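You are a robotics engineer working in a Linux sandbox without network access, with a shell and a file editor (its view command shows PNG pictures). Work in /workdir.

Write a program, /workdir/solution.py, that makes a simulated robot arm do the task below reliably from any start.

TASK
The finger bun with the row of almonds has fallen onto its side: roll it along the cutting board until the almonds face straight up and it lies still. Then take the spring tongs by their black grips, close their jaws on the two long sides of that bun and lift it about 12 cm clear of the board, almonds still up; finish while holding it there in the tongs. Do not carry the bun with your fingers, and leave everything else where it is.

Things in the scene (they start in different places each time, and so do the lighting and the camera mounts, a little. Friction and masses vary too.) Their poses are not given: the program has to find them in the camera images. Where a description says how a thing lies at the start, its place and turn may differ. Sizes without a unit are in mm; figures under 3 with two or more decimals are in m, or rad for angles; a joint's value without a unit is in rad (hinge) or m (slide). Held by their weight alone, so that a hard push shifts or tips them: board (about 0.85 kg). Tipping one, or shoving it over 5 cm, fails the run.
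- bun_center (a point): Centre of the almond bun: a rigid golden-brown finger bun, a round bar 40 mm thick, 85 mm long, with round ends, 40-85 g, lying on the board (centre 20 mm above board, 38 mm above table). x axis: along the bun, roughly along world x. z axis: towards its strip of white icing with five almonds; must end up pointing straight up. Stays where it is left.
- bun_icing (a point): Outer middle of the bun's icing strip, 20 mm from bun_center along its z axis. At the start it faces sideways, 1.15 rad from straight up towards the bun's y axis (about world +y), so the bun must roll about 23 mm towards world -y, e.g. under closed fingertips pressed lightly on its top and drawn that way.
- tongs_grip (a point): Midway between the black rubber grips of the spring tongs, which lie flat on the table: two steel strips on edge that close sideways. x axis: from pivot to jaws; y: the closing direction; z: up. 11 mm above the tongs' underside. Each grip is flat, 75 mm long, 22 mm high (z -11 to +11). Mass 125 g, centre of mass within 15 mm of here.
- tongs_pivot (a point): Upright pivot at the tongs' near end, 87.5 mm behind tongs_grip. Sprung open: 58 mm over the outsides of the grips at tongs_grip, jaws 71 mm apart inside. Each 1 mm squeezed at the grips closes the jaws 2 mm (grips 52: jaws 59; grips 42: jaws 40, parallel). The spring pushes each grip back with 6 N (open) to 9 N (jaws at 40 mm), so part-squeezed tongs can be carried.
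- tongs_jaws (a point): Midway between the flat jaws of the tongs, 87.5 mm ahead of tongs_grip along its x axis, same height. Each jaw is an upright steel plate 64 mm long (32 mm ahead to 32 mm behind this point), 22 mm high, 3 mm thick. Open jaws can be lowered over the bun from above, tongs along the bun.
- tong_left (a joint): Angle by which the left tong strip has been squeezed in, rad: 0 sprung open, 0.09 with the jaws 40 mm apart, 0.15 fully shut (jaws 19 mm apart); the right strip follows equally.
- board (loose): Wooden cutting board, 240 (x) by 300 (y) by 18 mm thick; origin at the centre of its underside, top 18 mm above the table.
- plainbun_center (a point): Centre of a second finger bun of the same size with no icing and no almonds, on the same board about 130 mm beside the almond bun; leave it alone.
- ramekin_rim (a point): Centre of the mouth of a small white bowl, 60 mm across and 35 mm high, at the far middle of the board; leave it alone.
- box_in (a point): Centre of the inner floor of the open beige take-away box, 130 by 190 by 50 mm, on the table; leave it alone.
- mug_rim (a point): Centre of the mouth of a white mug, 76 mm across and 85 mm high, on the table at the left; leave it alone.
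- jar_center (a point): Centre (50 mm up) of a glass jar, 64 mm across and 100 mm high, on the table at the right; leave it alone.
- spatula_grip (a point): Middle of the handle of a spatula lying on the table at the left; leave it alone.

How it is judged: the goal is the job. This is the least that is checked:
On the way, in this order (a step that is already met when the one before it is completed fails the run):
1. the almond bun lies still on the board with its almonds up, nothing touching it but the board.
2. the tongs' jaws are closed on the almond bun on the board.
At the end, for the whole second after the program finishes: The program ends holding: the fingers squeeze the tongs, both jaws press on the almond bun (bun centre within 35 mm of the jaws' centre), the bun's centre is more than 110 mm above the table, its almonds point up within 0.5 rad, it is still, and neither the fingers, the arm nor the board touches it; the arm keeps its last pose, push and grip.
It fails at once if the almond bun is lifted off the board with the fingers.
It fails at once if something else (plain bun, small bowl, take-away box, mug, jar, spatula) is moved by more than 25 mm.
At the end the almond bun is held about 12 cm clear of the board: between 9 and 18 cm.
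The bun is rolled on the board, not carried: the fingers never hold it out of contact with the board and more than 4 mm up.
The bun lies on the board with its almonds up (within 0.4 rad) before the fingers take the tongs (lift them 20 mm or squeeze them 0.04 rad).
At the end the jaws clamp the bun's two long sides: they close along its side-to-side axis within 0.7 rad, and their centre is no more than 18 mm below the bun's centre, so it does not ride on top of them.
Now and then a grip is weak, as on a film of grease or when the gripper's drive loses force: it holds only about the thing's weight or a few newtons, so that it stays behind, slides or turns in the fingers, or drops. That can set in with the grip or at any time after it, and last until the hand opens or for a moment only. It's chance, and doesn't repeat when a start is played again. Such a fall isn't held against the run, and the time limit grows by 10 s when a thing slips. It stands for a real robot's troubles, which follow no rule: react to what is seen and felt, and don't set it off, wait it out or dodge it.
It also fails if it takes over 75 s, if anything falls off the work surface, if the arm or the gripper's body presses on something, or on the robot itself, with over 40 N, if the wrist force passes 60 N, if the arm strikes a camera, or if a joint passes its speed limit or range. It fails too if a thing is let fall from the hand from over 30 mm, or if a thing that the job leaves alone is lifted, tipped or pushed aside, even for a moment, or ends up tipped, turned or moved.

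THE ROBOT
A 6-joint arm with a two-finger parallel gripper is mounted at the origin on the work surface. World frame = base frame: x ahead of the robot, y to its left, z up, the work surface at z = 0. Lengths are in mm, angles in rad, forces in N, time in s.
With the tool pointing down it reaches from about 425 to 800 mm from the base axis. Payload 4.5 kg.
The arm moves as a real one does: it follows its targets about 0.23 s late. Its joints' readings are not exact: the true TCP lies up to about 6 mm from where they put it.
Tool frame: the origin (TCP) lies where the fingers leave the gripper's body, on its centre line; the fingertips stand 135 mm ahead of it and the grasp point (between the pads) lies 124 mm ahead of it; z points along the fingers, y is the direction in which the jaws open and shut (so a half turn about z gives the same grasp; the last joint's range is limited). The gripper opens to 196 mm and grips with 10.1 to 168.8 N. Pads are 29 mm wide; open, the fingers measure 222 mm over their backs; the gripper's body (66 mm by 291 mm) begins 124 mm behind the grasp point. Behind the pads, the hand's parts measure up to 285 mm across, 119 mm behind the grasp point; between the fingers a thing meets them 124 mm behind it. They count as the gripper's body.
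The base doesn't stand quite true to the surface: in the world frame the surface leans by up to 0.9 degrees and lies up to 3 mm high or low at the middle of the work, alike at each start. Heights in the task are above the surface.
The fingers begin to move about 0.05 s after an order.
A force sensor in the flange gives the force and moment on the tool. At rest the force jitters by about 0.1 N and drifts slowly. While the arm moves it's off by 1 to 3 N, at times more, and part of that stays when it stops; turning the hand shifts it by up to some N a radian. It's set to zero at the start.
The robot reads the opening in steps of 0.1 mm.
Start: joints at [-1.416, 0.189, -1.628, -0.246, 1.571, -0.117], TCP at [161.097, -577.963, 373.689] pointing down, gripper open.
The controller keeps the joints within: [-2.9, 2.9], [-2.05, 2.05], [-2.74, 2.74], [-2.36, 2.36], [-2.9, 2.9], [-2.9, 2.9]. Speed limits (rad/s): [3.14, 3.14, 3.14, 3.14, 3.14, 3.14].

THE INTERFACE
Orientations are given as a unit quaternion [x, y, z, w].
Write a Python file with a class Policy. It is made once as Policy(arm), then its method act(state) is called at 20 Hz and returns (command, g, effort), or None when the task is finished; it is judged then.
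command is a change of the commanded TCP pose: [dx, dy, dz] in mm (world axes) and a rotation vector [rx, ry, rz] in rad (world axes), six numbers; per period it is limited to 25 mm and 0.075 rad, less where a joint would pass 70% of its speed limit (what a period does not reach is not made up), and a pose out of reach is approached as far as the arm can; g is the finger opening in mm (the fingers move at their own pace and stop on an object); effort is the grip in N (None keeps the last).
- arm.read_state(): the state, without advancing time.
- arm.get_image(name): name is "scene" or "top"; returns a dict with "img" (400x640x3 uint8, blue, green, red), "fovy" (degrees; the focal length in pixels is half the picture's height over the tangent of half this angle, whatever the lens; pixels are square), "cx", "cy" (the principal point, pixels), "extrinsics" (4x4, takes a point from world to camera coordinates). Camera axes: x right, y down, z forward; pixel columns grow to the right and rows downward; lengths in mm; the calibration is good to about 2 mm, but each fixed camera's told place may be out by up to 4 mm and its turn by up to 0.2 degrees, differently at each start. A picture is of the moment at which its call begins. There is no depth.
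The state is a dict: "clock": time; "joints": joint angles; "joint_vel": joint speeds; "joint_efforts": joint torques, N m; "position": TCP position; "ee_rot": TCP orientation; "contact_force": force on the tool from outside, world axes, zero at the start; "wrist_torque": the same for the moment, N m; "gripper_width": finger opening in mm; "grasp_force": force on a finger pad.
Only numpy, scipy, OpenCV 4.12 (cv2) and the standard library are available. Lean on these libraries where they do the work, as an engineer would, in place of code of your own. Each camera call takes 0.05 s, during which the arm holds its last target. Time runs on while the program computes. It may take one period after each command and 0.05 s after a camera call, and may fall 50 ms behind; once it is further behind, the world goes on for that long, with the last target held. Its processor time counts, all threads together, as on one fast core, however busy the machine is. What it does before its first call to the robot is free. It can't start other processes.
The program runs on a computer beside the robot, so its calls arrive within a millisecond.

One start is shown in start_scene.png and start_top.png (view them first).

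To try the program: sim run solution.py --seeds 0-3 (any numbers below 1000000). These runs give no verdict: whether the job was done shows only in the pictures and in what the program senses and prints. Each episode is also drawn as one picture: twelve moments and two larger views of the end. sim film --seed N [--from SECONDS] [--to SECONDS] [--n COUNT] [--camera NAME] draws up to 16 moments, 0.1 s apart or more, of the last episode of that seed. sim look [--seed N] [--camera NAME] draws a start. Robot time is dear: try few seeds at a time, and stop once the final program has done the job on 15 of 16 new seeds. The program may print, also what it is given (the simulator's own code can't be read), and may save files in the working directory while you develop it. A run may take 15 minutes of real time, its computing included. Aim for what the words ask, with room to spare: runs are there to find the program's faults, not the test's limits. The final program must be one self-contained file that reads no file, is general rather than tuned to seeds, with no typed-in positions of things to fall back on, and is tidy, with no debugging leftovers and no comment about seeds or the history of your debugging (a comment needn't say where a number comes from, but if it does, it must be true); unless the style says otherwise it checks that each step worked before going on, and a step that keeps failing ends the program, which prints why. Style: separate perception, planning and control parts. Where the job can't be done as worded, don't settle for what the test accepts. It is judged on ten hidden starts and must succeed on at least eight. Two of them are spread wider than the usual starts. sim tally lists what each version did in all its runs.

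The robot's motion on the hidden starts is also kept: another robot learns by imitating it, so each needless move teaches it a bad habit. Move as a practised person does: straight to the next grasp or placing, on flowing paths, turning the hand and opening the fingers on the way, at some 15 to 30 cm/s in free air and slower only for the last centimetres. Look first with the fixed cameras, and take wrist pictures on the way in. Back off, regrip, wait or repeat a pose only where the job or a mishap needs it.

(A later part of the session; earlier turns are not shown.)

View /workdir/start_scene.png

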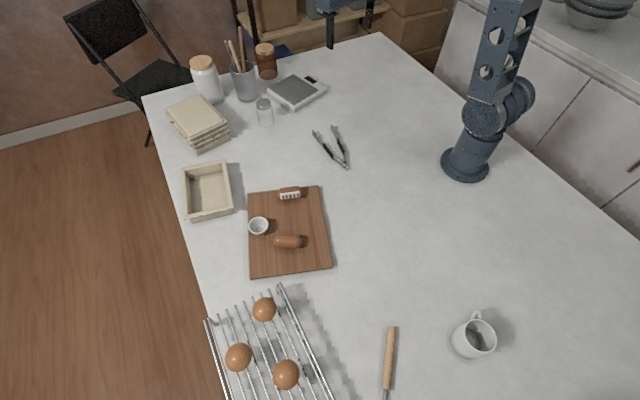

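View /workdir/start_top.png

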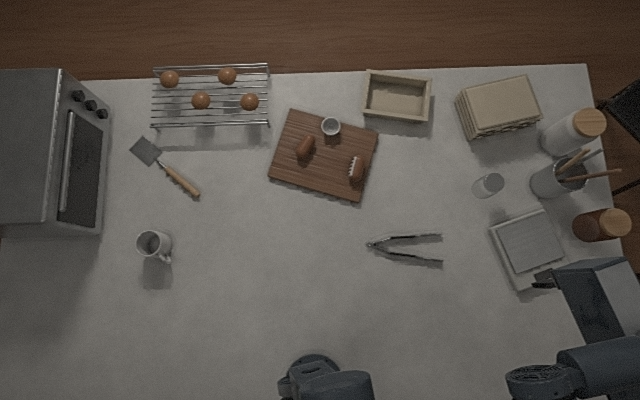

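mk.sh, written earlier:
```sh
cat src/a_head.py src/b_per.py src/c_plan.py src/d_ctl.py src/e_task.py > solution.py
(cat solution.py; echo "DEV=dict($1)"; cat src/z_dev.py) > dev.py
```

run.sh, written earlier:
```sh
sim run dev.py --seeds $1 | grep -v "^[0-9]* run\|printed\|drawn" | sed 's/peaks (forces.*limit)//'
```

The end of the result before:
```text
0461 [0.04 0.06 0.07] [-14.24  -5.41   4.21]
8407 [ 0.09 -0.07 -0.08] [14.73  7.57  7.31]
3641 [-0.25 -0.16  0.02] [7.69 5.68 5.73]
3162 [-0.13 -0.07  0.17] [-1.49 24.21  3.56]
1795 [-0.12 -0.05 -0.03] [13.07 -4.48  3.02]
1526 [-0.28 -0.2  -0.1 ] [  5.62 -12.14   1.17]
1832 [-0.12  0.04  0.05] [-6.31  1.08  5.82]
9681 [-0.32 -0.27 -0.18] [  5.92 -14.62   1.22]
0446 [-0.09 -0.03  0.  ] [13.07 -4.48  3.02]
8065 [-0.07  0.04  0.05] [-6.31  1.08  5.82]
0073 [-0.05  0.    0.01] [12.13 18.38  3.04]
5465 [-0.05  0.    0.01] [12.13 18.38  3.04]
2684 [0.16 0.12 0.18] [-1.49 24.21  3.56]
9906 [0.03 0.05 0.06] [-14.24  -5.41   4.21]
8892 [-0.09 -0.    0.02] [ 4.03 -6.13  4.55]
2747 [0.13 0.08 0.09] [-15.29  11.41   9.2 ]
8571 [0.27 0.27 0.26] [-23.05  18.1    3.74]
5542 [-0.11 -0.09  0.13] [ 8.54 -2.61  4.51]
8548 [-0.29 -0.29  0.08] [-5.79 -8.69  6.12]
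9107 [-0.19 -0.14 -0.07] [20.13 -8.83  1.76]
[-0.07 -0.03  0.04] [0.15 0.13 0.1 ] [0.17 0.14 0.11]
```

```bash
cd /workdir && cat mk.sh run.sh && wc -l src/* && cat src/a_head.py src/b_per.py
```

```bash
cd /workdir && cat src/c_plan.py src/d_ctl.py
```

```bash
cd /workdir && cat src/e_task.py src/z_dev.py; sim tally
```

```text
cat src/a_head.py src/b_per.py src/c_plan.py src/d_ctl.py src/e_task.py > solution.py
(cat solution.py; echo "DEV=dict($1)"; cat src/z_dev.py) > dev.py
sim run dev.py --seeds $1 | grep -v "^[0-9]* run\|printed\|drawn" | sed 's/peaks (forces.*limit)//'
  109 src/a_head.py
  487 src/b_per.py
  180 src/c_plan.py
  105 src/d_ctl.py
  228 src/e_task.py
   50 src/z_dev.py
 1159 total
"""Roll the almond bun upright with the fingertips, then lift it with the spring tongs.

Parts: perception (the two fixed cameras), planning (hand poses and paths),
control (the arm, period by period) and the task that ties them together.
Lengths are in mm, angles in rad, forces in N, times in s.
"""
from collections import deque
from dataclasses import dataclass, replace
from itertools import product

import cv2
import numpy as np
from scipy.optimize import least_squares
from scipy.spatial.transform import Rotation
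from scipy.special import expit

cv2.setNumThreads(1)

# ---- Things ----
BOARD_HALF, BOARD_TOP = np.array([120.0, 150.0]), 18.0
BOWL_RADIUS, BOWL_TOP = 30.0, 55.3  # the height at which its rim shows in the pictures
MUG_RADIUS, MUG_HANDLE, MUG_TOP = 38.0, 25.0, 85.0
BUN_RADIUS, BUN_HALF_AXIS, BUN_Z = 20.0, 22.5, 38.0
START_ROLL = 1.15
# Icing and almonds in the bun's frame, fitted to camera pictures.
ICING_HALF, ICING_Z = np.array([31.2, 10.6, 1.6]), 18.7
ALMOND_HALF, ALMOND_Z, ALMOND_PITCH = np.array([3.9, 6.5, 1.5]), 24.2, 12.1
TONGS_ARM, TONGS_HALF_HEIGHT, TONGS_OPEN = 87.5, 11.0, 0.09
# Corners of the left strip, from the pivot, with the jaws parallel: shank, grip, jaw.
STRIP = np.array([[0.0, 0.0], [50.0, 18.5], [125.0, 18.5], [143.0, 21.5], [207.0, 21.5]])
GRIPS_PARALLEL = 42.0

# ---- Robot ----
PERIOD = 0.05
FINGER_LENGTH = 135.0
PAD_WIDTH = 29.0
# The table's height in the base frame, a * x + b * y + c, measured by touch.
TABLE_PLANE = np.array([0.0151, 0.0022, -2.8])
# How much further round the base the hand is than the joints say, measured with the cameras.
BASE_TURN = 0.0055
UP = np.array([0.0, 0.0, 1.0])


class Mishap(Exception):
    """A step did not work; the task may recover and try again."""


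class GiveUp(Exception):
    """The task cannot go on."""


def wrap(angle):
    return (angle + np.pi) % (2 * np.pi) - np.pi


def heading(yaw):
    return np.array([np.cos(yaw), np.sin(yaw), 0.0])


def frame(yaw, pitch=0.0, roll=0.0):
    """Axes, as columns, turned by yaw, with x dipped by pitch and z leaning towards y by roll."""
    return Rotation.from_euler("ZYX", [yaw, pitch, -roll]).as_matrix()


def table_height(point):
    return TABLE_PLANE[:2] @ point[:2] + TABLE_PLANE[2]


def off_segment(points, half):
    """Vectors to the points from the nearest place on the segment from -half to +half."""
    return points - np.clip(points @ half / (half @ half), -1, 1)[..., None] * half


@dataclass
class Body:
    """Pose of a thing; its height counts from the table."""
    centre: np.ndarray
    yaw: float
    roll: float = 0.0

    @property
    def along(self):
        return heading(self.yaw)

    @property
    def across(self):
        return heading(self.yaw + np.pi / 2)

    def local(self, points):
        return (points - self.centre) @ frame(self.yaw)

    def to_axis(self, points):
        """Distances from a bun's axis."""
        return np.linalg.norm(off_segment(points - self.centre, self.along * BUN_HALF_AXIS), axis=-1)

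    def rolled_to(self, roll):
        """Where a bun gets to when it is rolled to this angle."""
        return Body(self.centre + self.across * BUN_RADIUS * (roll - self.roll), self.yaw, roll)


def on_board(board, points, margin=0.0):
    return np.all(np.abs(board.local(points)[..., :2]) < BOARD_HALF + margin, axis=-1)


def strip_corners(spread):
    """Corners of both strips, shape (2, 5, 3), in the frame of the tongs' grip."""
    left = np.c_[STRIP, np.zeros(len(STRIP))] @ frame(spread).T - [TONGS_ARM, 0, 0]
    return np.array([left, left * [1, -1, 1]])


# ======================================================================
# Perception
# ======================================================================

SEARCH_ORIGIN, SEARCH_SIZE = np.array([200.0, -660.0]), np.array([680.0, 1160.0])
PIXEL_BLUR = 0.72


def hand_boxes(state):
    """Corners of boxes that enclose the fingers, the gripper's body and the wrist."""
    fingers = state["gripper_width"] / 2 + 25
    boxes = [((-20, 20), (-fingers, fingers), (0, FINGER_LENGTH + 3)),
             ((-39, 39), (-152, 152), (-110, 8)),
             ((-50, 50), (-50, 50), (-240, 0))]
    turn, origin = Rotation.from_quat(state["ee_rot"]), state["position"] - UP * table_height(state["position"])
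    return [origin + turn.apply(list(product(*box))) for box in boxes]


class View:
    """One picture with its camera, for points whose heights count from the table.

    `shift` corrects the camera's told place; `hand` is boxes round the hand, which hide what is behind them.
    """

    def __init__(self, shot, shift=np.zeros(3), hand=()):
        self.colour = shot["img"].astype(np.float32)
        self.grey = cv2.cvtColor(self.colour, cv2.COLOR_BGR2GRAY)
        focal = self.grey.shape[0] / 2 / np.tan(np.radians(shot["fovy"]) / 2)
        lens = np.array([[focal, 0, shot["cx"]], [0, focal, shot["cy"]], [0, 0, 1]])
        turn, offset = shot["extrinsics"][:3, :3] @ frame(BASE_TURN), shot["extrinsics"][:3, 3]
        eye = -turn.T @ offset
        self.eye = eye - UP * table_height(eye) + shift
        to_base = np.eye(3) + np.outer(UP, [*TABLE_PLANE[:2], 0])
        self.matrix = lens @ turn @ to_base @ np.c_[np.eye(3), -self.eye]
        self.hidden = np.zeros(self.grey.shape, np.uint8)
        for corners in hand:
            cv2.fillConvexPoly(self.hidden, cv2.convexHull(self.project(corners).astype(np.int32)), 1)

    def project(self, points):
        rays = points @ self.matrix[:, :3].T + self.matrix[:, 3]
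        return rays[..., :2] / rays[..., 2:]

    def behind(self, points, height):
        """Where the lines of sight through the points reach the given height."""
        return self.eye + (points - self.eye) * (height - self.eye[2]) / (points[..., 2:] - self.eye[2])

    def sees(self, points):
        """Share of the points that the robot does not hide."""
        columns, rows = self.project(points).astype(int).T
        return 1 - self.hidden[np.clip(rows, 0, 399), np.clip(columns, 0, 639)].mean()


class Grid:
    """A level raster in the world, on which pictures are laid out and searched for shapes."""

    def __init__(self, origin, size, height, step):
        self.origin, self.step = np.r_[origin[:2], height], step
        self.shape = (int(size[0] / step), int(size[1] / step))

    @classmethod
    def around(cls, centre, reach, height, step):
        return cls(centre[:2] - reach, (2 * reach, 2 * reach), height, step)

    def lay(self, view, image):
        plane = np.array([[self.step, 0, 0, 0], [0, self.step, 0, 0], [*self.origin, 1]]).T
        return cv2.warpPerspective(image, view.matrix @ plane, self.shape, borderMode=cv2.BORDER_REPLICATE,
                                   flags=cv2.INTER_LINEAR | cv2.WARP_INVERSE_MAP)

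    def points(self):
        i, j = np.meshgrid(*map(np.arange, self.shape))
        return self.origin + self.step * np.dstack([i, j, 0 * i])

    def stencil(self, reach, yaw=0.0):
        """Coordinates of a square template's cells in a frame turned by yaw."""
        steps = np.arange(-int(reach / self.step), int(reach / self.step) + 1) * self.step
        return np.dstack(np.meshgrid(steps, steps)) @ frame(yaw)[:2, :2]

    @staticmethod
    def correlate(image, template):
        return cv2.filter2D(np.float32(image), -1, np.float32(template), borderType=cv2.BORDER_REPLICATE)

    def best(self, score, yaws, allowed=True):
        """The pose at which score(yaw), a raster, peaks, and the peak's value."""
        peaks = [cv2.minMaxLoc(score(yaw) * allowed)[1::2] + (yaw,) for yaw in yaws]
        value, cell, yaw = max(peaks)
        return Body(self.origin + self.step * np.r_[cell, 0], yaw), value


class Patch:
    """The pixels round a level segment, placed (in mm) on the plane facing the camera.

    Shapes are drawn on it as soft-edged layers; the layers' shades are left to a linear fit.
    """

    def __init__(self, view, centre, half, radius, usable=None):
        self.centre = centre
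        self.sight = (view.eye - centre) / np.linalg.norm(view.eye - centre)
        sideways = np.cross(UP, self.sight)
        sideways /= np.linalg.norm(sideways)
        self.axes = np.array([sideways, np.cross(self.sight, sideways)])
        to_plane = np.linalg.inv(view.matrix @ np.r_[np.c_[self.axes.T, centre], [[0, 0, 1]]])
        window = np.dstack(np.meshgrid(np.arange(-70, 71), np.arange(-70, 71))).reshape(-1, 2)
        pixels = window + np.round(view.project(centre)).astype(int)
        places = cv2.perspectiveTransform(pixels[None].astype(float), to_plane)[0]
        self.sharpness = 1.7 / (PIXEL_BLUR * np.linalg.norm(places[1] - places[0]))
        keep = np.linalg.norm(off_segment(places, self.axes @ half), axis=1) < radius
        keep &= np.all((pixels >= 0) & (pixels < view.grey.shape[::-1]), axis=1)
        pixels, places = pixels[keep], places[keep]
        keep = view.hidden[pixels[:, 1], pixels[:, 0]] == 0
        if usable:
            keep &= usable(view, centre + places @ self.axes)
        self.pixels, self.places = pixels[keep], places[keep]
        shades = self.sample(view.grey)
        self.shades = shades / np.median(shades)

    def sample(self, image):
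        return cv2.GaussianBlur(image, (0, 0), 0.6)[self.pixels[:, 1], self.pixels[:, 0]]

    def relative(self, point):
        return self.places - self.axes @ (point - self.centre)

    def plate(self, centre, half_a, half_b, half_thickness=np.zeros(3)):
        """Layer of a thin rectangular plate with the given half edges."""
        a, b, c = self.axes @ half_a, self.axes @ half_b, self.axes @ half_thickness
        places, layer = self.relative(centre), 1.0
        for span, edge in ((a, b + 1e-6), (b, a)):
            normal = np.array([-edge[1], edge[0]]) / np.hypot(*edge)
            half, distance = abs(span @ normal) + abs(c @ normal), places @ normal
            layer = layer * (expit(self.sharpness * (distance + half)) - expit(self.sharpness * (distance - half)))
        return layer

    def strip(self, start, end, up, thickness):
        """Layer of a piece of the tongs."""
        half = (end - start) / 2
        normal = np.cross(up, half) / np.linalg.norm(half)
        return self.plate(start + half, half, up * TONGS_HALF_HEIGHT, normal * thickness / 2)

    def explain(self, layers, shades=None):
        """What the best shades for the layers leave unexplained, and those shades."""
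        shades = self.shades if shades is None else shades
        layers = np.array(layers)
        weights = np.linalg.solve(layers @ layers.T + 0.01 * np.eye(len(layers)), layers @ shades)
        return weights @ layers - shades, weights


def find_board(view):
    """The board: the reddish brown rectangle of its size."""
    grid = Grid(SEARCH_ORIGIN, SEARCH_SIZE, BOARD_TOP, 5.0)
    _, green, red = cv2.split(grid.lay(view, view.colour))
    brown = np.clip((red - green) / (red + green + 1) / 0.12, 0, 1)

    def score(yaw):
        outside = np.max(np.abs(grid.stencil(215, yaw)) - BOARD_HALF, axis=-1)
        template = np.clip(-outside / 3, -1, 1) * (outside < 20)
        return grid.correlate(brown, template / template.clip(0).sum())

    rough, _ = grid.best(score, np.arange(-1.6, 1.6, 0.2))
    board, match = grid.best(score, rough.yaw + np.arange(-0.12, 0.13, 0.03))
    if match < 0.5:
        raise GiveUp("the board is not in sight")
    return board


def rim_score(grid, view, radius):
    """How much each place of the grid looks like the middle of a bright rim."""
    off_rim = np.linalg.norm(grid.stencil(radius + 12), axis=-1) - (radius - 1.5)
    ring = np.exp(-0.5 * (off_rim / 2) ** 2) - 0.5 * np.exp(-0.5 * (off_rim / 4) ** 2)
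    return grid.correlate(grid.lay(view, view.grey), ring - ring.mean())


def find_bowl(view, board):
    """Middle of the bowl's mouth, to a fraction of a pixel."""
    grid = Grid.around(board.centre, 200, BOWL_TOP, 1.0)
    score = rim_score(grid, view, BOWL_RADIUS)
    i, j = cv2.minMaxLoc(score, on_board(board, grid.points()).astype(np.uint8))[3]
    nudge = [0.5 * (a - c) / (a - 2 * b + c) for a, b, c in (score[j, i - 1:i + 2], score[j - 1:j + 2, i])]
    return grid.origin + np.r_[i + nudge[0], j + nudge[1], 0]


def find_mug(views, board):
    """Middle of the mug's mouth, left of the board's middle, where both pictures show its rim."""
    grid = Grid([SEARCH_ORIGIN[0], board.centre[1]], (500, 600), MUG_TOP, 2.0)
    scores = [cv2.dilate(rim_score(grid, view, MUG_RADIUS), np.ones((3, 3))) for view in views]
    return grid.best(lambda _: np.min(scores, axis=0), [0.0], ~on_board(board, grid.points()))[0].centre


def find_icing(views, board, bowl, plain_bun):
    """Rough pose of the icing: the white bar on the board, away from the plain bun's gleam if that is known."""
    grid = Grid.around(board.centre, 200, BUN_Z + 12, 2.0)
    points = grid.points()
    free = np.linalg.norm(points - bowl, axis=-1) > BOWL_RADIUS + 8
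    if plain_bun:
        free &= plain_bun.to_axis(points) > BUN_RADIUS + 5
    white = 0
    for view in views:
        inside = free & on_board(board, view.behind(points, BOARD_TOP), -6)
        blue = grid.lay(view, view.colour[..., 0].copy())
        ridge = cv2.morphologyEx(blue, cv2.MORPH_TOPHAT, np.ones((15, 15)))
        white = white + np.minimum(ridge / np.median(blue[inside]), 1.5) * inside / len(views)

    def score(yaw):
        x, y = np.moveaxis(grid.stencil(40, yaw), -1, 0)
        bar = (np.abs(x) < ICING_HALF[0]) * np.exp(-0.5 * (y / 6) ** 2)
        return grid.correlate(white, bar / bar.sum() - 0.5 / bar.size)

    icing, match = grid.best(score, np.arange(-np.pi / 2, np.pi / 2, 0.1))
    if match < 0.25:
        raise GiveUp("the almond bun's icing is not in sight")
    return icing


def bun_layers(patch, centre, axes):
    """Layers of the almond bun (icing top and sides, almonds, shaded crust) and what is left round it."""
    x, y, z = (axes * ICING_HALF).T
    sight, icing = patch.sight @ axes, centre + axes[:, 2] * ICING_Z
    top = patch.plate(icing + z, x, y) * (sight[2] > 0)
    sides = patch.plate(icing + np.sign(sight[1]) * y, x, z) + patch.plate(icing + np.sign(sight[0]) * x, y, z)

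    flat = patch.axes @ axes
    to_circle = np.linalg.inv(np.linalg.cholesky((flat * ALMOND_HALF) @ (flat * ALMOND_HALF).T))
    row = np.arange(-2, 3)[:, None] * ALMOND_PITCH * flat[:, 0]
    unit = (patch.relative(centre + axes[:, 2] * ALMOND_Z)[:, None] - row) @ to_circle.T
    radius, slope = (np.hypot(v[..., 0], v[..., 1]) + 1e-9 for v in (unit, unit @ to_circle))
    almonds = expit(patch.sharpness * (1 - radius) * radius / slope).sum(axis=1)

    normal = off_segment(patch.relative(centre), flat[:, 0] * BUN_HALF_AXIS) / BUN_RADIUS
    radius = np.hypot(*normal.T)
    normal /= np.maximum(radius, 1)[:, None]
    facing = np.sqrt(np.maximum(1 - radius ** 2, 0) + 0.02)
    rest = np.clip(1 - top - sides, 0, 1) * (1 - almonds)
    crust = rest * expit(patch.sharpness * BUN_RADIUS * (1 - radius))
    return [top * (1 - almonds), sides * (1 - almonds), almonds,
            crust, crust * normal[:, 0], crust * normal[:, 1], crust * facing, rest - crust]


class BunFit:
    """Fits the almond bun's place, yaw and roll, and its shadow, to the pictures.

    `prior` maps a candidate pose to extra residuals.
    """

    def __init__(self, views, guess, board, bowl, prior):
        def usable(view, points):
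            to_axis = guess.to_axis(view.behind(points, BUN_Z))
            to_bowl = np.linalg.norm(view.behind(points, BOWL_TOP) - bowl, axis=1)
            over_board = on_board(board, view.behind(points, BOARD_TOP), -7)
            return (over_board | (to_axis < BUN_RADIUS)) & (to_bowl > BOWL_RADIUS + 5)

        self.patches = [Patch(view, guess.centre, guess.along * BUN_HALF_AXIS, 31, usable) for view in views]
        self.prior = prior
        shadows = [min((18 * heading(a)[:2] for a in np.arange(8) * np.pi / 4),
                       key=lambda shadow: np.square(self.misfit(patch, guess, shadow)).sum())
                   for patch in self.patches]
        self.values = np.r_[guess.centre[:2], guess.yaw, guess.roll, np.ravel(shadows)]
        self.cost = np.inf

    @staticmethod
    def pose(values):
        return Body(np.r_[values[:2], BUN_Z], values[2], values[3])

    @staticmethod
    def misfit(patch, bun, shadow):
        layers = bun_layers(patch, bun.centre, frame(bun.yaw, roll=bun.roll))
        apart = off_segment(patch.relative(bun.centre) - shadow, patch.axes @ bun.along * BUN_HALF_AXIS)
        return patch.explain(layers + [layers[-1] * expit((BUN_RADIUS + 1 - np.hypot(*apart.T)) / 2)])[0]

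    def whiteness(self, bun):
        """How much brighter than their surroundings the pictures are where this pose puts the icing."""
        tops = [bun_layers(patch, bun.centre, frame(bun.yaw, roll=bun.roll))[0] for patch in self.patches]
        return sum(top @ (patch.shades - 1) / np.sqrt(top @ top + 1) for top, patch in zip(tops, self.patches))

    def residuals(self, values):
        bun, shadows = self.pose(values), values[4:].reshape(-1, 2)
        return np.concatenate([self.misfit(p, bun, s) for p, s in zip(self.patches, shadows)] + [self.prior(bun)])

    def refine(self, steps):
        start, scale = self.values, np.r_[2, 2, 0.05, 0.1, np.full(len(self.values) - 4, 5)]
        result = least_squares(lambda change: self.residuals(start + change * scale), np.zeros(len(start)),
                               ftol=1e-3, max_nfev=steps + 1)
        self.values, self.cost = start + result.x * scale, 2 * result.cost / len(result.fun)
        return self.pose(self.values)


def rolling_prior(before):
    """A prior for BunFit: the bun has rolled, not slid, from this pose."""
    return lambda bun: [0.4 * (bun.centre - before.rolled_to(bun.roll).centre) @ before.across]


def find_plain_bun(views, board, bowl, almond_bun):
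    """The plain bun: where both pictures show edges along a bun's outline and no shadow inside it."""
    grid = Grid.around(board.centre, 200, BUN_Z, 2.0)
    points = grid.points()
    to_bowl = np.linalg.norm((points - bowl)[..., :2], axis=-1)
    to_bun = almond_bun.to_axis(points)
    free = (to_bowl > BOWL_RADIUS + 10) & (to_bun > BUN_RADIUS + 10)
    edges = shadow = 0
    for view in views:
        inside = free & on_board(board, view.behind(points, BOARD_TOP), -10)
        shade = cv2.GaussianBlur(np.log(grid.lay(view, view.grey) + 1), (0, 0), 1.0)
        slope = cv2.Sobel(shade, -1, 1, 0) + 1j * cv2.Sobel(shade, -1, 0, 1)
        edges = edges + slope ** 2 / (np.abs(slope) + 0.02) ** 1.5 * inside
        ground = cv2.blur(shade * inside, (41, 41)) / (cv2.blur(inside.astype(np.float32), (41, 41)) + 1e-6)
        shadow = shadow + np.maximum(ground - shade, 0) * inside

    def score(yaw):
        normal = off_segment(grid.stencil(50), heading(yaw)[:2] * BUN_HALF_AXIS) @ [1, 1j]
        outline = np.exp(2j * np.angle(normal) - 0.5 * ((np.abs(normal) - BUN_RADIUS + 1) / 2) ** 2)
        middle = np.abs(normal) < 0.6 * BUN_RADIUS
        along_outline = sum(grid.correlate(part(edges), part(outline)) for part in (np.real, np.imag))
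        return along_outline / np.abs(outline).sum() - grid.correlate(shadow, middle / middle.sum())

    allowed = free & on_board(board, points, -20) & (to_bun > 2 * BUN_RADIUS)
    return grid.best(score, board.yaw + np.arange(-0.8, 0.81, 0.1), allowed)[0]


def find_tongs(views, board):
    """The sprung-open tongs, lying on the table or the board: the dark V with black grips."""
    grid = Grid(SEARCH_ORIGIN, SEARCH_SIZE, TONGS_HALF_HEIGHT, 4.0)
    corners = strip_corners(TONGS_OPEN)
    dark = 0
    for view in views:
        ground = cv2.morphologyEx(cv2.GaussianBlur(view.grey, (0, 0), 0.7), cv2.MORPH_CLOSE, np.ones((9, 9)))
        thin = np.clip(1 - view.grey / (ground + 1), 0, 1) * (1 - view.hidden)
        dark = dark + cv2.GaussianBlur(grid.lay(view, thin), (0, 0), 0.8) / len(views)

    def score(yaw):
        cells = grid.stencil(136, yaw)
        cells[..., 1] = np.abs(cells[..., 1])
        template = np.zeros(cells.shape[:2])
        for a, b, darkness in zip(corners[0, :, :2], corners[0, 1:, :2], (0.4, 1.0, 0.4, 0.4)):
            distance = np.linalg.norm(off_segment(cells - (a + b) / 2, (b - a) / 2), axis=-1)
            template = np.maximum(template, darkness * np.exp(-0.5 * (distance / 4.5) ** 2))
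        template -= cv2.GaussianBlur(template, (0, 0), 3)
        return grid.correlate(dark, template / template.clip(0).sum())

    rough, match = grid.best(score, np.arange(0, 2 * np.pi, 0.1))
    if match < 0.15:
        raise GiveUp("the tongs are not in sight")
    if on_board(board, rough.centre, 10):
        rough.centre[2] += BOARD_TOP

    def misfit(change, patch):
        placed = corners @ frame(rough.yaw + change[2] / 50).T + rough.centre + np.r_[change[:2] * 3, 0]
        grips = sum(patch.strip(side[1], side[2], UP, 5) for side in placed)
        steel = [patch.strip(side[a], side[b], UP, 3) for side in placed for a, b in ((0, 1), (2, 4))]
        return patch.explain([grips, *steel, *patch.places.T / 100, np.ones_like(grips)])[0]

    change = np.mean([least_squares(misfit, np.zeros(3), ftol=1e-3, max_nfev=15,
                                    args=(Patch(view, rough.centre + 15 * rough.along, 75 * rough.along, 56),)).x
                      for view in views], axis=0)
    return Body(rough.centre + np.r_[change[:2] * 3, 0], rough.yaw + change[2] / 50)


def jaw_offset(view, empty_view, grip, axes, spread):
    """How far the held tongs' jaws are to the left of where they should be, or None if they are not near there.

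    `empty_view` shows the same place without the tongs. Jaws that the hand hides are taken to be in place.
    """
    ends = grip + (strip_corners(spread)[:, 3:] - [8, 0, 0]) @ axes.T
    if min(view.sees(np.linspace(*jaw, 8)) for jaw in ends) < 0.5:
        return 0.0
    patch = Patch(view, ends.mean(axis=(0, 1)), axes[:, 0] * 15, 64)
    lighting = cv2.medianBlur(np.uint8(np.clip(128 * view.grey / (empty_view.grey + 1), 0, 255)), 11) / 128
    seen, ground = patch.sample(view.colour), patch.sample(empty_view.colour * np.float32(lighting[..., None]))
    change = np.log((seen + 10) / (ground + 10))
    change = np.c_[change.mean(axis=1), 3 * (change[:, 0] - change[:, 2])]
    knots = np.linspace(ends[:, 0], ends[:, 1], 3, axis=1)

    def evidence(offset):
        pieces = np.array([patch.strip(a + offset * axes[:, 1], b + offset * axes[:, 1], axes[:, 2], 3)
                           for jaw in knots for a, b in zip(jaw, jaw[1:])])
        return np.sum(np.linalg.norm(pieces @ change, axis=1) / np.sqrt(np.square(pieces).sum(axis=1) + 1))

    offsets = np.arange(-22.0, 22.1, 1.0)
    scores = np.array([evidence(offset) for offset in offsets])
    best = offsets[scores.argmax()]
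    return best if scores.max() > 1.3 * scores[np.abs(offsets - best) > 10].max() else None


def icing_rose(view, earlier_view, bun, lift):
    """Whether the row of almonds shows where a straight lift would put it; None if the hand hides that place.

    A bun that has turned in the jaws, or sagged with the tongs, shows its almonds elsewhere.
    """
    icing = bun.centre + frame(bun.yaw, roll=bun.roll)[:, 2] * ALMOND_Z
    if view.sees(icing + UP * lift + np.outer(np.linspace(-1, 1, 11), bun.along * ICING_HALF[0])) < 0.8:
        return None

    def detail(grid, picture):
        shade = np.log(grid.lay(picture, picture.grey) + 1)
        return cv2.GaussianBlur(shade, (0, 0), 1.8) - cv2.GaussianBlur(shade, (0, 0), 4)

    before, after = Grid.around(icing, 40, icing[2], 1.0), Grid.around(icing, 70, icing[2] + lift, 1.0)
    strip = np.all(np.abs((before.points() - icing) @ frame(bun.yaw))[..., :2] < ICING_HALF[:2] - [0, 2], axis=-1)
    match = cv2.matchTemplate(detail(after, view), detail(before, earlier_view), cv2.TM_CCOEFF_NORMED,
                              mask=np.float32(strip))
    near = match[np.linalg.norm(after.stencil(30), axis=-1) <= 13].max()
    return near > max(0.45, 0.85 * match.max())


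class Eyes:
    """Takes the pictures and keeps what is known of the scene."""

    CAMERAS = ("top", "scene")

    def __init__(self, arm):
        """Find the things that stay put, and make the cameras agree on where the bowl is."""
        self.arm = arm
        self.bun = self.plain_bun = self.tongs = self.bun_view = self.empty_view = None
        shots = [arm.get_image(name) for name in self.CAMERAS]
        told = [View(shot) for shot in shots]
        self.board = find_board(told[0])
        bowls = [find_bowl(view, self.board) for view in told]
        self.bowl = np.mean(bowls, axis=0)
        if np.linalg.norm(bowls[0] - bowls[1]) > 25:
            raise GiveUp("the two cameras disagree on where the bowl is")
        self.shifts = {name: self.bowl - bowl for name, bowl in zip(self.CAMERAS, bowls)}
        self.board.centre += self.shifts["top"]
        views = [View(shot, self.shifts[name]) for name, shot in zip(self.CAMERAS, shots)]
        self.locate(views, [START_ROLL], lambda bun: [8 * (bun.roll - START_ROLL)])
        self.plain_bun = find_plain_bun(views, self.board, self.bowl, self.bun)
        self.mug = find_mug(views, self.board)

    def view(self, name):
        state = self.arm.read_state()
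        return View(self.arm.get_image(name), self.shifts[name], hand_boxes(state))

    def tongs_at_bun(self):
        strips = strip_corners(TONGS_OPEN) @ frame(self.tongs.yaw).T + self.tongs.centre
        return self.bun.to_axis(strips).min() < BUN_RADIUS + 30

    def remember(self, view):
        """Keep a scene picture of the bun, and one of its surroundings without the tongs, for later comparisons."""
        self.bun_view = view
        if self.empty_view is None or not self.tongs_at_bun():
            self.empty_view = view

    def locate(self, views, rolls, prior):
        """Find the tongs and the almond bun afresh, trying each of the rolls."""
        icing, fits = find_icing(views, self.board, self.bowl, self.plain_bun), []
        for roll in rolls:
            centre = np.r_[(icing.centre - 0.9 * BUN_RADIUS * np.sin(roll) * icing.across)[:2], BUN_Z]
            fits.append(BunFit(views, Body(centre, icing.yaw, roll), self.board, self.bowl, prior))
            fits[-1].refine(8)
        guess = BunFit.pose(min(fits, key=lambda fit: fit.cost).values)
        self.bun = BunFit(views, guess, self.board, self.bowl, prior).refine(5)
        self.tongs = find_tongs(views, self.board)
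        self.remember(views[-1])

    def look_again(self):
        """Find the tongs and the bun after a mishap. If the bun can simply have rolled, that pins its roll down."""
        before, views = self.bun, [self.view(name) for name in self.CAMERAS]
        self.locate(views, np.linspace(-1.5, 1.5, 7), lambda bun: [])
        rolled = BunFit(views, self.bun, self.board, self.bowl, rolling_prior(before)).refine(8)
        stayed_in_line = abs(before.local(rolled.centre)[0]) < 8 and abs(rolled.yaw - before.yaw) < 0.15
        if stayed_in_line and abs(rolled.roll - self.bun.roll) < 0.4:
            self.bun = rolled
        if not on_board(self.board, self.bun.centre):
            raise GiveUp("the bun has left the board")

    def follow_roll(self):
        """Find the bun after a roll. A generator that does one period's worth of work at a time."""
        before = self.bun
        self.remember(self.view("scene"))
        yield
        top, expected = self.view("top"), before.rolled_to(0.0)
        outline = expected.centre + np.array(list(product((-45, 0, 45), (-30, 30), (0,)))) @ frame(before.yaw).T
        views = [top, self.bun_view] if top.sees(outline) == 1 else [self.bun_view]
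        yield
        fit = BunFit(views, expected, self.board, self.bowl, rolling_prior(before))
        yield
        guess = max(map(before.rolled_to, np.linspace(-0.5, 1.5, 17) * np.sign(before.roll)), key=fit.whiteness)
        yield
        fit = BunFit(views, guess, self.board, self.bowl, rolling_prior(before))
        for _ in range(4):
            yield
            fit.refine(1)
        self.bun = BunFit.pose(fit.values)

    def obstacles(self):
        """Things near the almond bun, each as (middle, half axis, radius, top)."""
        point = heading(0.0) * 1e-3
        return [(self.plain_bun.centre, self.plain_bun.along * BUN_HALF_AXIS, BUN_RADIUS, BUN_Z + BUN_RADIUS),
                (self.bowl, point, BOWL_RADIUS, BOWL_TOP),
                (self.mug, point, MUG_RADIUS + MUG_HANDLE, MUG_TOP)]
```

```text

# ======================================================================
# Planning
# ======================================================================
# A hand pose is [x, y, z, yaw, tilt x, tilt y]: the point between the fingertips, the heading
# of the tool's x axis (not wrapped), and a rotation vector that tips the hand from upright.

TRAVEL_SPEED, TURN_RATE, BLEND_TIME = 270.0, 1.3, 0.45
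SHOULDER_OFFSET, WRIST_RANGE = 70.0, 2.8
NEAREST_REACH, ELBOW_REACH, WRIST_HEIGHT = 425.0, 375.0, 290.0
TIP_GAP = 4.0
GRIP_ABOVE_TIP = TONGS_HALF_HEIGHT - TIP_GAP
CARRY_WIDTH = 55.0
WANTED_CLEARANCE = 12.0


def hand_pose(tip, yaw, tilt=np.zeros(3)):
    return np.r_[tip, yaw, tilt[:2]]


def hand_rotation(pose):
    return Rotation.from_rotvec([*pose[4:], 0]) * Rotation.from_euler("ZX", [pose[3], np.pi])


def at_height(pose, z):
    return np.r_[pose[:2], z, pose[3:]]


def in_base_frame(pose):
    """The pose with its height counted in the base frame instead of from the table."""
    return at_height(pose, pose[2] + table_height(pose))


def spread_at(width):
    """Angle of each strip from parallel when the pads, which bear with their front edges, are at this width."""
    return (width - GRIPS_PARALLEL) / (2 * TONGS_ARM + PAD_WIDTH)


def opening_for(width, skew):
    """The finger opening that squeezes tongs held askew as far as this width squeezes them when held straight."""
    return width + PAD_WIDTH * max(abs(skew) - spread_at(width), 0)


def leg_time(start, end, speed=TRAVEL_SPEED):
    step = end - start
    return max(np.linalg.norm(step[:3]) / speed, np.linalg.norm(step[3:]) / TURN_RATE, 1e-3)


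def smooth_path(start, legs):
    """One pose per period along straight legs (end pose, speed), with corners, start and stop rounded."""
    poses = np.array([start] + [pose for pose, _ in legs])
    times = np.cumsum([0] + [leg_time(a, b, speed) for a, (b, speed) in zip(poses, legs)])
    window = np.hanning(round(BLEND_TIME / PERIOD) + 2)[1:-1]
    ticks = np.arange(2 - len(window), np.ceil(times[-1] / PERIOD) + len(window)) * PERIOD
    return np.transpose([np.convolve(np.interp(ticks, times, axis), window / window.sum(), "valid")
                         for axis in poses.T])


def wrist_point(pose):
    return pose[:3] + Rotation.from_rotvec([*pose[4:], 0]).apply(UP * WRIST_HEIGHT)


def wrist_overrun(pose):
    """How far, and which way, the last joint would be out of its usable range."""
    x, y, _ = wrist_point(pose)
    angle = np.arctan2(y, x) - np.arcsin(SHOULDER_OFFSET / np.hypot(x, y)) - pose[3]
    return angle - np.clip(angle, -WRIST_RANGE, WRIST_RANGE)


def turned(pose, angle):
    return pose + [0, 0, 0, angle, 0, 0]


def choose_turns(start, stops):
    """Add half turns to the stops so that the hand turns least and the last joint stays in range.

    The last two stops, at the tongs and at the bun, get the same grasp. Where no choice is in range,
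    both are turned back alike, so that the tongs are held a little askew.
    """
    def choices(pose):
        poses = {k: turned(pose, np.pi * k) for k in range(-3, 4)}
        overruns = {k: abs(wrist_overrun(p)) for k, p in poses.items()}
        return [(k, poses[k], 100 * over) for k, over in overruns.items() if over < 0.5]

    def cost(choice):
        _, poses, penalties = zip(*choice)
        return sum(penalties) + sum(leg_time(a, b) + abs(b[3] - a[3]) for a, b in zip((start,) + poses, poses))

    options = product(*map(choices, stops))
    *rest, pick, clamp = (pose for _, pose, _ in min((o for o in options if (o[-1][0] - o[-2][0]) % 2 == 0), key=cost))
    skew = wrist_overrun(pick) + wrist_overrun(clamp)
    return [*rest, turned(pick, skew), turned(clamp, skew)]


def plan_roll(bun):
    """Where the fingertips meet the bun, and their stroke.

    They travel twice as far as the bun, and a little more for creep. The contact crosses their tips
    meanwhile, so its way is centred on them.
    """
    travel = bun.rolled_to(0.0).centre - bun.centre
    return in_base_frame(hand_pose(bun.centre + UP * BUN_RADIUS - travel / 2, bun.yaw + np.pi / 2)), 2.08 * travel


def plan_pick(tongs):
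    if np.hypot(*tongs.centre[:2]) < ELBOW_REACH:
        raise GiveUp("the tongs lie too near the base to be taken")
    return in_base_frame(hand_pose(tongs.centre - UP * GRIP_ABOVE_TIP, wrap(tongs.yaw)))


@dataclass
class Clamp:
    """How the tongs are held at the bun: their jaws' centre, yaw and nose-down pitch,
    the fingers' opening, and how far the hand is turned from the tongs."""
    jaws: np.ndarray
    yaw: float
    pitch: float
    width: float
    turn: float = 0.0

    @property
    def axes(self):
        return frame(self.yaw, self.pitch)

    @property
    def pose(self):
        tip = self.jaws - self.axes @ [TONGS_ARM, 0, GRIP_ABOVE_TIP]
        return in_base_frame(hand_pose(tip, self.yaw + self.turn, self.axes[:, 1] * self.pitch))

    def hover(self, height):
        """Above the bun, tipped so little that the hand does not hide the jaws from the scene camera."""
        return replace(self, jaws=self.jaws + UP * height, pitch=min(self.pitch, 0.35))


def outline(width):
    """Points on the lower and front edges of the tongs and on the fingertips that hold them, in the grip's frame."""
    corners = strip_corners(spread_at(width))
    strips = np.linspace(corners[:, :-1], corners[:, 1:], 8).reshape(-1, 3)
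    lower = np.r_[strips, [[-TONGS_ARM - 20, 0, 0]]] - UP * TONGS_HALF_HEIGHT
    fingertips = list(product((-15, 0, 15), (-width / 2 - 12, width / 2 + 12), (-GRIP_ABOVE_TIP,)))
    return np.r_[lower, corners[:, -1] + UP * TONGS_HALF_HEIGHT, fingertips]


def plan_clamp(bun, obstacles):
    """Put the jaws round the bun from the robot's side, level and centred if there is room.

    To clear the neighbours and to stay within reach the tongs may be tipped nose down,
    moved along the bun, or opened less.
    """
    aheads, options = np.arange(-24.0, 9.0, 4.0), []
    for width in (CARRY_WIDTH, CARRY_WIDTH - 4, CARRY_WIDTH - 7):
        edges = outline(width)
        for pitch in np.arange(0, 0.71, 0.05):
            axes = frame(bun.yaw, pitch)
            jaws = bun.centre + np.outer(aheads, bun.along) + UP * 20 * pitch
            grips = jaws - axes[:, 0] * TONGS_ARM
            wrists, points = grips + axes[:, 2] * WRIST_HEIGHT, grips[:, None] + edges @ axes.T
            cost = 10 * pitch + (aheads / 8) ** 2 + 0.7 * (CARRY_WIDTH - width)
            cost += 0.3 * np.maximum(NEAREST_REACH - np.hypot(*wrists.T[:2]), 0)
            for middle, half, radius, top in obstacles:
                beside = np.linalg.norm(off_segment((points - middle)[..., :2], half[:2]), axis=-1) - radius
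                clearance = np.maximum(beside, points[..., 2] - top).min(axis=1)
                cost += np.maximum(WANTED_CLEARANCE - clearance, 0) ** 2 / 3
            options.append((cost.min(), Clamp(jaws[cost.argmin()], bun.yaw, pitch, width)))
    return min(options, key=lambda option: option[0])[1]


def plan_put_back(tongs, turn, hand_yaw):
    """The hand pose that lays the held tongs where they first lay, the same way round if the last joint allows."""
    poses = {k: turned(plan_pick(tongs), turn + np.pi * k) for k in range(-4, 5)}
    costs = {k: 1000 * abs(wrist_overrun(pose)) + 7 * (k % 2) + abs(pose[3] - hand_yaw) for k, pose in poses.items()}
    return poses[min(costs, key=costs.get)]


def plan_lookout(tongs, pose):
    """A pose beyond the tongs' first place, out of the cameras' way, with the last joint as it is at `pose`."""
    bearing = np.arctan2(tongs.centre[1], tongs.centre[0]) - 0.45
    lookout = hand_pose(530 * heading(bearing) + UP * 200, pose[3] + bearing - np.arctan2(pose[1], pose[0]))
    return turned(lookout, wrist_overrun(lookout))


# ======================================================================
# Control
# ======================================================================

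GRIP_EFFORT = 30.0
FORCE_LIMIT = 18.0
MAX_STEP, MAX_TURN = 22.0, 0.072


class Hand:
    """Keeps the commanded pose and the latest readings. Its moves are generators that yield once a period."""

    def __init__(self, state):
        self.state = state
        x_axis = Rotation.from_quat(state["ee_rot"]).apply([1, 0, 0])
        self.pose = hand_pose(self.tip, np.arctan2(x_axis[1], x_axis[0]))
        self.opening = state["gripper_width"]
        self.sent = self.measured

    @property
    def measured(self):
        return self.state["position"], Rotation.from_quat(self.state["ee_rot"])

    @property
    def tip(self):
        return self.state["position"] + Rotation.from_quat(self.state["ee_rot"]).apply([0, 0, FINGER_LENGTH])

    @property
    def width(self):
        return self.state["gripper_width"]

    @property
    def pad_force(self):
        return self.state["grasp_force"]

    @property
    def force(self):
        return self.state["contact_force"]

    def command(self):
        """The change that takes the arm's target to the commanded pose."""
        rotation = hand_rotation(self.pose)
        step = self.pose[:3] - rotation.apply([0, 0, FINGER_LENGTH]) - self.sent[0]
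        turn = (rotation * self.sent[1].inv()).as_rotvec()
        share = 1 / max(1, np.linalg.norm(step) / MAX_STEP, np.linalg.norm(turn) / MAX_TURN)
        self.sent = self.sent[0] + share * step, Rotation.from_rotvec(share * turn) * self.sent[1]
        return share * np.r_[step, turn], self.opening, GRIP_EFFORT

    def move(self, legs, until=lambda: False):
        """Follow the legs; returns True as soon as `until` holds."""
        unloaded = self.force.copy()
        for pose in smooth_path(self.pose, legs):
            if until():
                return True
            if np.linalg.norm(self.force) > np.linalg.norm(unloaded) + FORCE_LIMIT:
                self.pose[:3] = self.tip + UP * 2
                raise Mishap("the hand ran into something")
            self.pose = pose
            yield
        return False

    def set_down(self, goal, force):
        """Lower to the goal, or until what is held pushes back with this force."""
        unloaded = self.force[2]
        legs = [(at_height(goal, min(goal[2] + 25, self.pose[2])), 80.0), (goal, 35.0)]
        if (yield from self.move(legs, lambda: self.force[2] > unloaded + force)):
            self.pose[2] = self.tip[2]
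        yield from self.pause(0.3)

    def wait(self, until, timeout):
        """Hold the target; returns True as soon as `until` holds."""
        for _ in range(round(timeout / PERIOD)):
            if until():
                return True
            yield
        return until()

    def pause(self, time):
        yield from self.wait(lambda: False, time)

    def arrive(self, within):
        """Wait for the arm to catch up. If it rests elsewhere, it has skipped part of a command: make that up."""
        for _ in range(2):
            if (yield from self.wait(lambda: np.linalg.norm(self.tip - self.pose[:3]) < within, 1.2)):
                return
            if np.linalg.norm(self.force) > FORCE_LIMIT:
                break
            self.sent = self.measured
        raise Mishap("the hand did not reach its target")

    def squeeze(self, opening, rate):
        while self.opening > opening:
            self.opening = max(min(self.opening, self.width + 5) - rate * PERIOD, opening)
            yield

    def stroke(self, travel, speed, press):
        """Draw the closed fingertips along, pressing down. Each pad feels half of the press."""
        lowest = self.pose[2] - 5
        path = smooth_path(self.pose, [(self.pose + np.r_[travel, 0, 0, 0], speed)])
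        for pose in path:
            correction = np.clip(0.025 * (2 * self.pad_force - press), -0.25, 0.4)
            self.pose = at_height(pose, max(self.pose[2] + correction, lowest))
            yield
```

```text

# ======================================================================
# Task
# ======================================================================

TRAVEL_HEIGHT, CARRY_HEIGHT, HOVER, LIFT = 100.0, 125.0, 44.0, 120.0
RISE_SPEED, DESCENT_SPEED, TOUCH_SPEED, ROLL_SPEED = 200.0, 130.0, 14.0, 50.0
ROLL_PRESS, ROLL_TOLERANCE = 6.0, 0.22
PICK_WIDTH = 84.0
JAW_TOLERANCE = 12.0
MAX_ROLLS, MAX_ATTEMPTS = 3, 4
LAST_RESTART = 48.0


class Task:
    def __init__(self, arm, hand):
        self.hand, self.eyes = hand, Eyes(arm)
        self.first_tongs = self.eyes.tongs
        self.pick = self.clamp = None
        self.missed_jaws = False

    def run(self):
        for attempt in range(1, MAX_ATTEMPTS + 1):
            try:
                if attempt > 1 and self.eyes.tongs_at_bun():
                    yield from self.clear_tongs()
                yield from self.roll_and_reach_tongs()
                yield from self.take_tongs()
                yield from self.clamp_bun()
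                yield from self.lift_bun()
                return
            except Mishap as mishap:
                print(f"attempt {attempt}: {mishap}")
            if attempt < MAX_ATTEMPTS:
                yield from self.start_over()
        raise GiveUp(f"still failing after {MAX_ATTEMPTS} attempts")

    def over_to(self, goal, height):
        """Legs that rise to the height, if below it, and cross to above the goal."""
        above = in_base_frame(at_height(self.hand.pose, height))
        rise = [(above, RISE_SPEED)] if self.hand.pose[2] < above[2] else []
        return rise + [(in_base_frame(at_height(goal, height)), TRAVEL_SPEED)]

    @property
    def skew(self):
        """How far from square the fingers hold the tongs."""
        return wrap(2 * self.clamp.turn) / 2

    def upright(self):
        return abs(self.eyes.bun.roll) <= ROLL_TOLERANCE

    def holds_tongs(self):
        return self.hand.pad_force > 2.5 and abs(self.hand.width - self.hand.opening) < 2

    def jaws_on_bun(self):
        """The closing fingers have stopped at about the width that puts the jaws one bun apart."""
        return -3 < self.hand.width - GRIPS_PARALLEL < 3 + PAD_WIDTH * abs(self.skew)

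    def holds_bun(self):
        return self.jaws_on_bun() and self.hand.pad_force > 0.6 * GRIP_EFFORT

    def roll_and_reach_tongs(self):
        """Roll the bun until it is seen to be upright, ending with the open fingers round the grips."""
        eyes = self.eyes
        for _ in range(MAX_ROLLS):
            ready = eyes.bun if self.upright() else eyes.bun.rolled_to(0.0)
            self.clamp = plan_clamp(ready, eyes.obstacles())
            stops, check = [plan_pick(eyes.tongs), self.clamp.pose], iter(())
            if self.upright():
                self.pick, at_bun = choose_turns(self.hand.pose, stops)
            else:
                touch, travel = plan_roll(eyes.bun)
                touch, self.pick, at_bun = choose_turns(self.hand.pose, [touch] + stops)
                yield from self.roll_bun(touch, travel)
                check = eyes.follow_roll()
            self.clamp.turn = at_bun[3] - self.clamp.yaw
            yield from self.reach_tongs(check)
            if self.upright():
                return
            print(f"the almonds still lean by {eyes.bun.roll:.2f} rad")
        raise GiveUp("the bun does not stay with its almonds up")

    def roll_bun(self, touch, travel):
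        hand, top = self.hand, touch[2]
        legs = self.over_to(touch, TRAVEL_HEIGHT) + [(at_height(touch, top + 5), DESCENT_SPEED),
                                                     (at_height(touch, top - 9), TOUCH_SPEED)]
        hand.opening = 0.0
        if not (yield from hand.move(legs, lambda: hand.tip[2] < top + 20 and hand.pad_force > 0.3)):
            raise Mishap("the fingertips did not find the bun")
        hand.pose = at_height(touch, hand.tip[2] - 0.6)
        yield from hand.stroke(travel, ROLL_SPEED, ROLL_PRESS)

    def reach_tongs(self, check):
        """Bring the open fingers round the grips, running the check of the bun on the way."""
        hand, pick = self.hand, self.pick

        def touched():
            return hand.tip[2] < pick[2] + 30 and hand.width > PICK_WIDTH - 3 and hand.pad_force > 1

        def on_the_way():
            if hand.tip[2] > TRAVEL_HEIGHT - 20:
                hand.opening = opening_for(PICK_WIDTH, 2 * self.skew)
            if np.linalg.norm((hand.pose - pick)[:2]) < 25:
                next(check, None)
            return touched()

        legs = self.over_to(pick, TRAVEL_HEIGHT) + [(at_height(pick, pick[2] + 10), DESCENT_SPEED), (pick, 60.0)]
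        yield from hand.move(legs, on_the_way)
        yield from hand.wait(lambda: touched() or hand.tip[2] < pick[2] + 4, 1.0)
        if hand.tip[2] > pick[2] + 8:
            hand.pose[2] = hand.tip[2] + TIP_GAP
            raise Mishap("a finger came down on something beside the grips")
        yield from check

    def take_tongs(self):
        yield from self.hand.squeeze(opening_for(CARRY_WIDTH, self.skew), 90)
        if not (yield from self.hand.wait(self.holds_tongs, 0.8)):
            raise Mishap("the fingers did not get the tongs")

    def carry(self, legs, holding, what):
        """Move while feeling that the load is still held."""
        lost = deque(maxlen=3)

        def slipped():
            lost.append(not holding())
            return sum(lost) == lost.maxlen

        if (yield from self.hand.move(legs, slipped)):
            raise Mishap(f"{what} slipped")

    def clamp_bun(self):
        """Carry the tongs over, line the jaws up with the bun by sight, lower them and close them."""
        hand, eyes = self.hand, self.eyes
        self.clamp = clamp = replace(plan_clamp(eyes.bun, eyes.obstacles()), turn=self.clamp.turn)
        hover = clamp.hover(HOVER)
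        yield from self.carry([(in_base_frame(at_height(hand.pose, CARRY_HEIGHT)), RISE_SPEED),
                               (clamp.hover(HOVER + 25).pose, TRAVEL_SPEED), (hover.pose, 80.0)],
                              self.holds_tongs, "the tongs")
        hand.opening = opening_for(clamp.width, self.skew)
        yield from hand.wait(lambda: abs(hand.width - hand.opening) < 1, 0.3)
        yield from hand.arrive(10)
        clamp.jaws -= self.sight_jaws(hover) * eyes.bun.across
        yield from self.carry([(clamp.hover(HOVER - 8).pose, 90.0), (clamp.pose, 90.0)], self.holds_tongs, "the tongs")
        yield from hand.arrive(4)
        yield from hand.squeeze(GRIPS_PARALLEL - 7, 50)
        if not (yield from hand.wait(self.holds_bun, 0.8)):
            raise Mishap("the jaws did not close on the bun")

    def sight_jaws(self, hover):
        """The jaws' sideways error. If a fresh grasp does not bring them into sight, the plan is trusted."""
        tip, eyes = self.hand.tip, self.eyes
        grip = tip + hover.axes[:, 2] * GRIP_ABOVE_TIP - UP * table_height(tip)
        offset = jaw_offset(eyes.view("scene"), eyes.empty_view, grip, hover.axes, spread_at(hover.width))
        if offset is None and self.missed_jaws:
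            return 0.0
        self.missed_jaws = offset is None
        if offset is None or abs(offset) > JAW_TOLERANCE:
            raise Mishap("the tongs have turned in the fingers")
        return offset

    def lift_bun(self):
        hand, eyes = self.hand, self.eyes
        yield from self.carry([(at_height(hand.pose, hand.pose[2] + LIFT), 150.0)], self.holds_bun, "the bun")
        yield from hand.arrive(1.5)
        rose = icing_rose(eyes.view("scene"), eyes.bun_view, eyes.bun, LIFT)
        yield
        if not (yield from hand.wait(self.holds_bun, 0.15)):
            raise Mishap("the bun slipped")
        if rose is not None and not rose:
            late = hand.state["clock"] > LAST_RESTART
            raise (GiveUp if late else Mishap)("the bun has turned or sagged in the tongs")

    def start_over(self):
        """Put down whatever is still held, move out of the cameras' way and look again."""
        hand = self.hand
        yield from hand.pause(0.2)
        if 0 < hand.opening < GRIPS_PARALLEL:
            yield from self.unclamp()
        if 0 < hand.opening < PICK_WIDTH and hand.pad_force > 0.5:
            place = plan_put_back(self.first_tongs, self.clamp.turn, hand.pose[3])
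            if np.linalg.norm((hand.pose - place)[:2]) > 5:
                yield from hand.move(self.over_to(place, CARRY_HEIGHT))
            yield from hand.set_down(place, 12.0)
        hand.opening = PICK_WIDTH
        yield from hand.wait(lambda: hand.width > PICK_WIDTH - 3, 0.5)
        lookout = plan_lookout(self.first_tongs, hand.pose)
        yield from hand.move(self.over_to(lookout, CARRY_HEIGHT)[:-1] + [(lookout, TRAVEL_SPEED)])
        yield from hand.arrive(1.5)
        self.eyes.look_again()

    def clear_tongs(self):
        """Tongs that fell at the bun may lie tilted or in its way: lay them back on the table first."""
        self.clamp = plan_clamp(self.eyes.bun, self.eyes.obstacles())
        stops = [plan_pick(self.eyes.tongs), plan_pick(self.first_tongs)]
        self.pick, _ = choose_turns(self.hand.pose, stops)
        self.clamp.turn = self.pick[3] - self.eyes.tongs.yaw
        yield from self.reach_tongs(iter(()))
        yield from self.take_tongs()
        yield from self.start_over()

    def unclamp(self):
        """Open the jaws: on the board if they have the bun, clear of its neighbours if they are empty."""
        hand = self.hand
        if self.jaws_on_bun() or hand.pad_force > 0.6 * GRIP_EFFORT:
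            yield from hand.set_down(self.clamp.pose, 5.0)
        elif hand.width < GRIPS_PARALLEL and hand.pose[2] < self.clamp.pose[2] + HOVER:
            yield from hand.move([(self.clamp.hover(HOVER + 25).pose, RISE_SPEED)])
        hand.opening = opening_for(self.clamp.width, self.skew)
        yield from hand.wait(self.holds_tongs, 0.5)


class Policy:
    def __init__(self, arm):
        self.arm, self.hand, self.steps = arm, None, None

    def act(self, state):
        try:
            if self.hand is None:
                self.hand = Hand(state)
                self.steps = Task(self.arm, self.hand).run()
            self.hand.state = state
            next(self.steps)
        except StopIteration:
            return None
        except (GiveUp, Mishap) as reason:
            print(f"giving up: {reason}")
            return None
        return self.hand.command()


import pickle, glob, time, traceback
np.set_printoptions(precision=2, suppress=True, linewidth=200)
REC = dict(log=[], shots=[], calls=[])
class Spy:
    def __init__(s, arm): s.arm = arm
    def read_state(s): return s.arm.read_state()
    def get_image(s, n):
        st = s.arm.read_state(); im = s.arm.get_image(n); REC['shots'].append((n, st, im)); return im
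def _spy(name):
    f = globals()[name]
    def g(*a):
        r = f(*a); REC['calls'].append((name, len(REC['shots']) - 1, [x for x in a if not isinstance(x, View)], r)); print(name, r); return r
    globals()[name] = g
_spy('jaw_offset'); _spy('icing_rose')
_ti = Task.__init__
def _init(s, *a):
    _ti(s, *a); REC['task'] = s; e = s.eyes; REC['bun0'] = e.bun; print('bun', e.bun.centre, np.array([e.bun.yaw, e.bun.roll]), 'tongs', e.tongs.centre, round(e.tongs.yaw, 2))
Task.__init__ = _init
_tt = Task.take_tongs
def _take(s):
    b = s.eyes.bun; print('rolled: %.2f' % b.roll, 'skew %.2f' % s.skew, 'pitch %.2f' % np.hypot(*s.clamp.pose[4:]), 'w', s.clamp.width, 't %.1f' % s.hand.state['clock'])
    yield from _tt(s)
Task.take_tongs = _take
_la = Eyes.look_again
def _look(s):
    _la(s); print('again', s.bun, s.tongs)
Eyes.look_again = _look
_P = Policy
class Policy(_P):
    def __init__(s, arm): super().__init__(Spy(arm))
    def act(s, st):
        t = time.process_time()
        try: r = super().act(st)
        except Exception: traceback.print_exc(); r = None
        g, tag = s.steps, []
        while g is not None and getattr(g, 'gi_frame', None): tag.append(g.__name__); g = g.gi_yieldfrom
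        REC['log'].append(('/'.join(tag[1:]), s.hand.pose.copy(), s.hand.opening, st, time.process_time() - t))
        if r is not None and DEV.get('drop') and ((DEV['drop'] in tag and 'carry' in tag) or REC.get('n', 0) >= DEV['at']):
            REC['n'] = REC.get('n', 0) + 1
            if DEV['at'] <= REC['n'] < DEV['at'] + DEV['n']: r = (r[0], DEV['w'], r[2])
        if r is None:
            T = REC.pop('task', None)
            if T:
                e = T.eyes; REC.update(shifts=e.shifts, bowl=e.bowl, **{k: vars(getattr(e, k)) for k in ('bun', 'board', 'tongs', 'plain_bun')}); REC['bun0'] = vars(REC['bun0'])
            REC['calls'] = [(n, i, [vars(x) if isinstance(x, Body) else x for x in a], r) for n, i, a, r in REC['calls']]
            f = 'data/r_%d.pkl' % (time.time() * 1000 % 1e10); pickle.dump(REC, open(f, 'wb'))
            print(f, 'width', st['gripper_width'], 'slow', [(l[0], round(l[4], 3)) for l in REC['log'] if l[4] > .06])
        return r
version 1, probe.py: 2 runs, on seeds 0-1; peak wrist force 0 N, highest fall 0 mm, largest shift of a thing to be left alone 0 mm
version 2, probe.py: 12 runs, on seeds 0-11; peak wrist force 0 N, highest fall 0 mm, largest shift of a thing to be left alone 0 mm
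version 3, exp1.py: 1 runs, on seeds 2; peak wrist force 12 N, highest fall 0 mm, largest shift of a thing to be left alone 0 mm
version 4, exp1.py: 1 runs, on seeds 2; peak wrist force 34 N, highest fall 0 mm, largest shift of a thing to be left alone 0 mm
version 5, probe.py: 24 runs, on seeds 12-35; peak wrist force 0 N, highest fall 0 mm, largest shift of a thing to be left alone 0 mm
version 6, dev.py: 8 runs, on seeds 0,4,9,19,21-22,26,33; peak wrist force 17 N, highest fall 0 mm, largest shift of a thing to be left alone 3 mm
version 7, dev.py: 3 runs, on seeds 20-21,33; peak wrist force 12 N, highest fall 0 mm, largest shift of a thing to be left alone 28 mm
version 8, dev.py: 3 runs, on seeds 19-20,22; peak wrist force 12 N, highest fall 0 mm, largest shift of a thing to be left alone 0 mm
version 9, dev.py: 1 runs, on seeds 40; peak wrist force 12 N, highest fall 78 mm, largest shift of a thing to be left alone 0 mm
version 10, dev.py: 1 runs, on seeds 41; peak wrist force 13 N, highest fall 36 mm, largest shift of a thing to be left alone 0 mm
version 11, dev.py: 2 runs, on seeds 42-43; peak wrist force 25 N, highest fall 73 mm, largest shift of a thing to be left alone 9 mm
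version 12, dev.py: 2 runs, on seeds 44-45; peak wrist force 14 N, highest fall 31 mm, largest shift of a thing to be left alone 0 mm
The program as it stands hasn't run.
```

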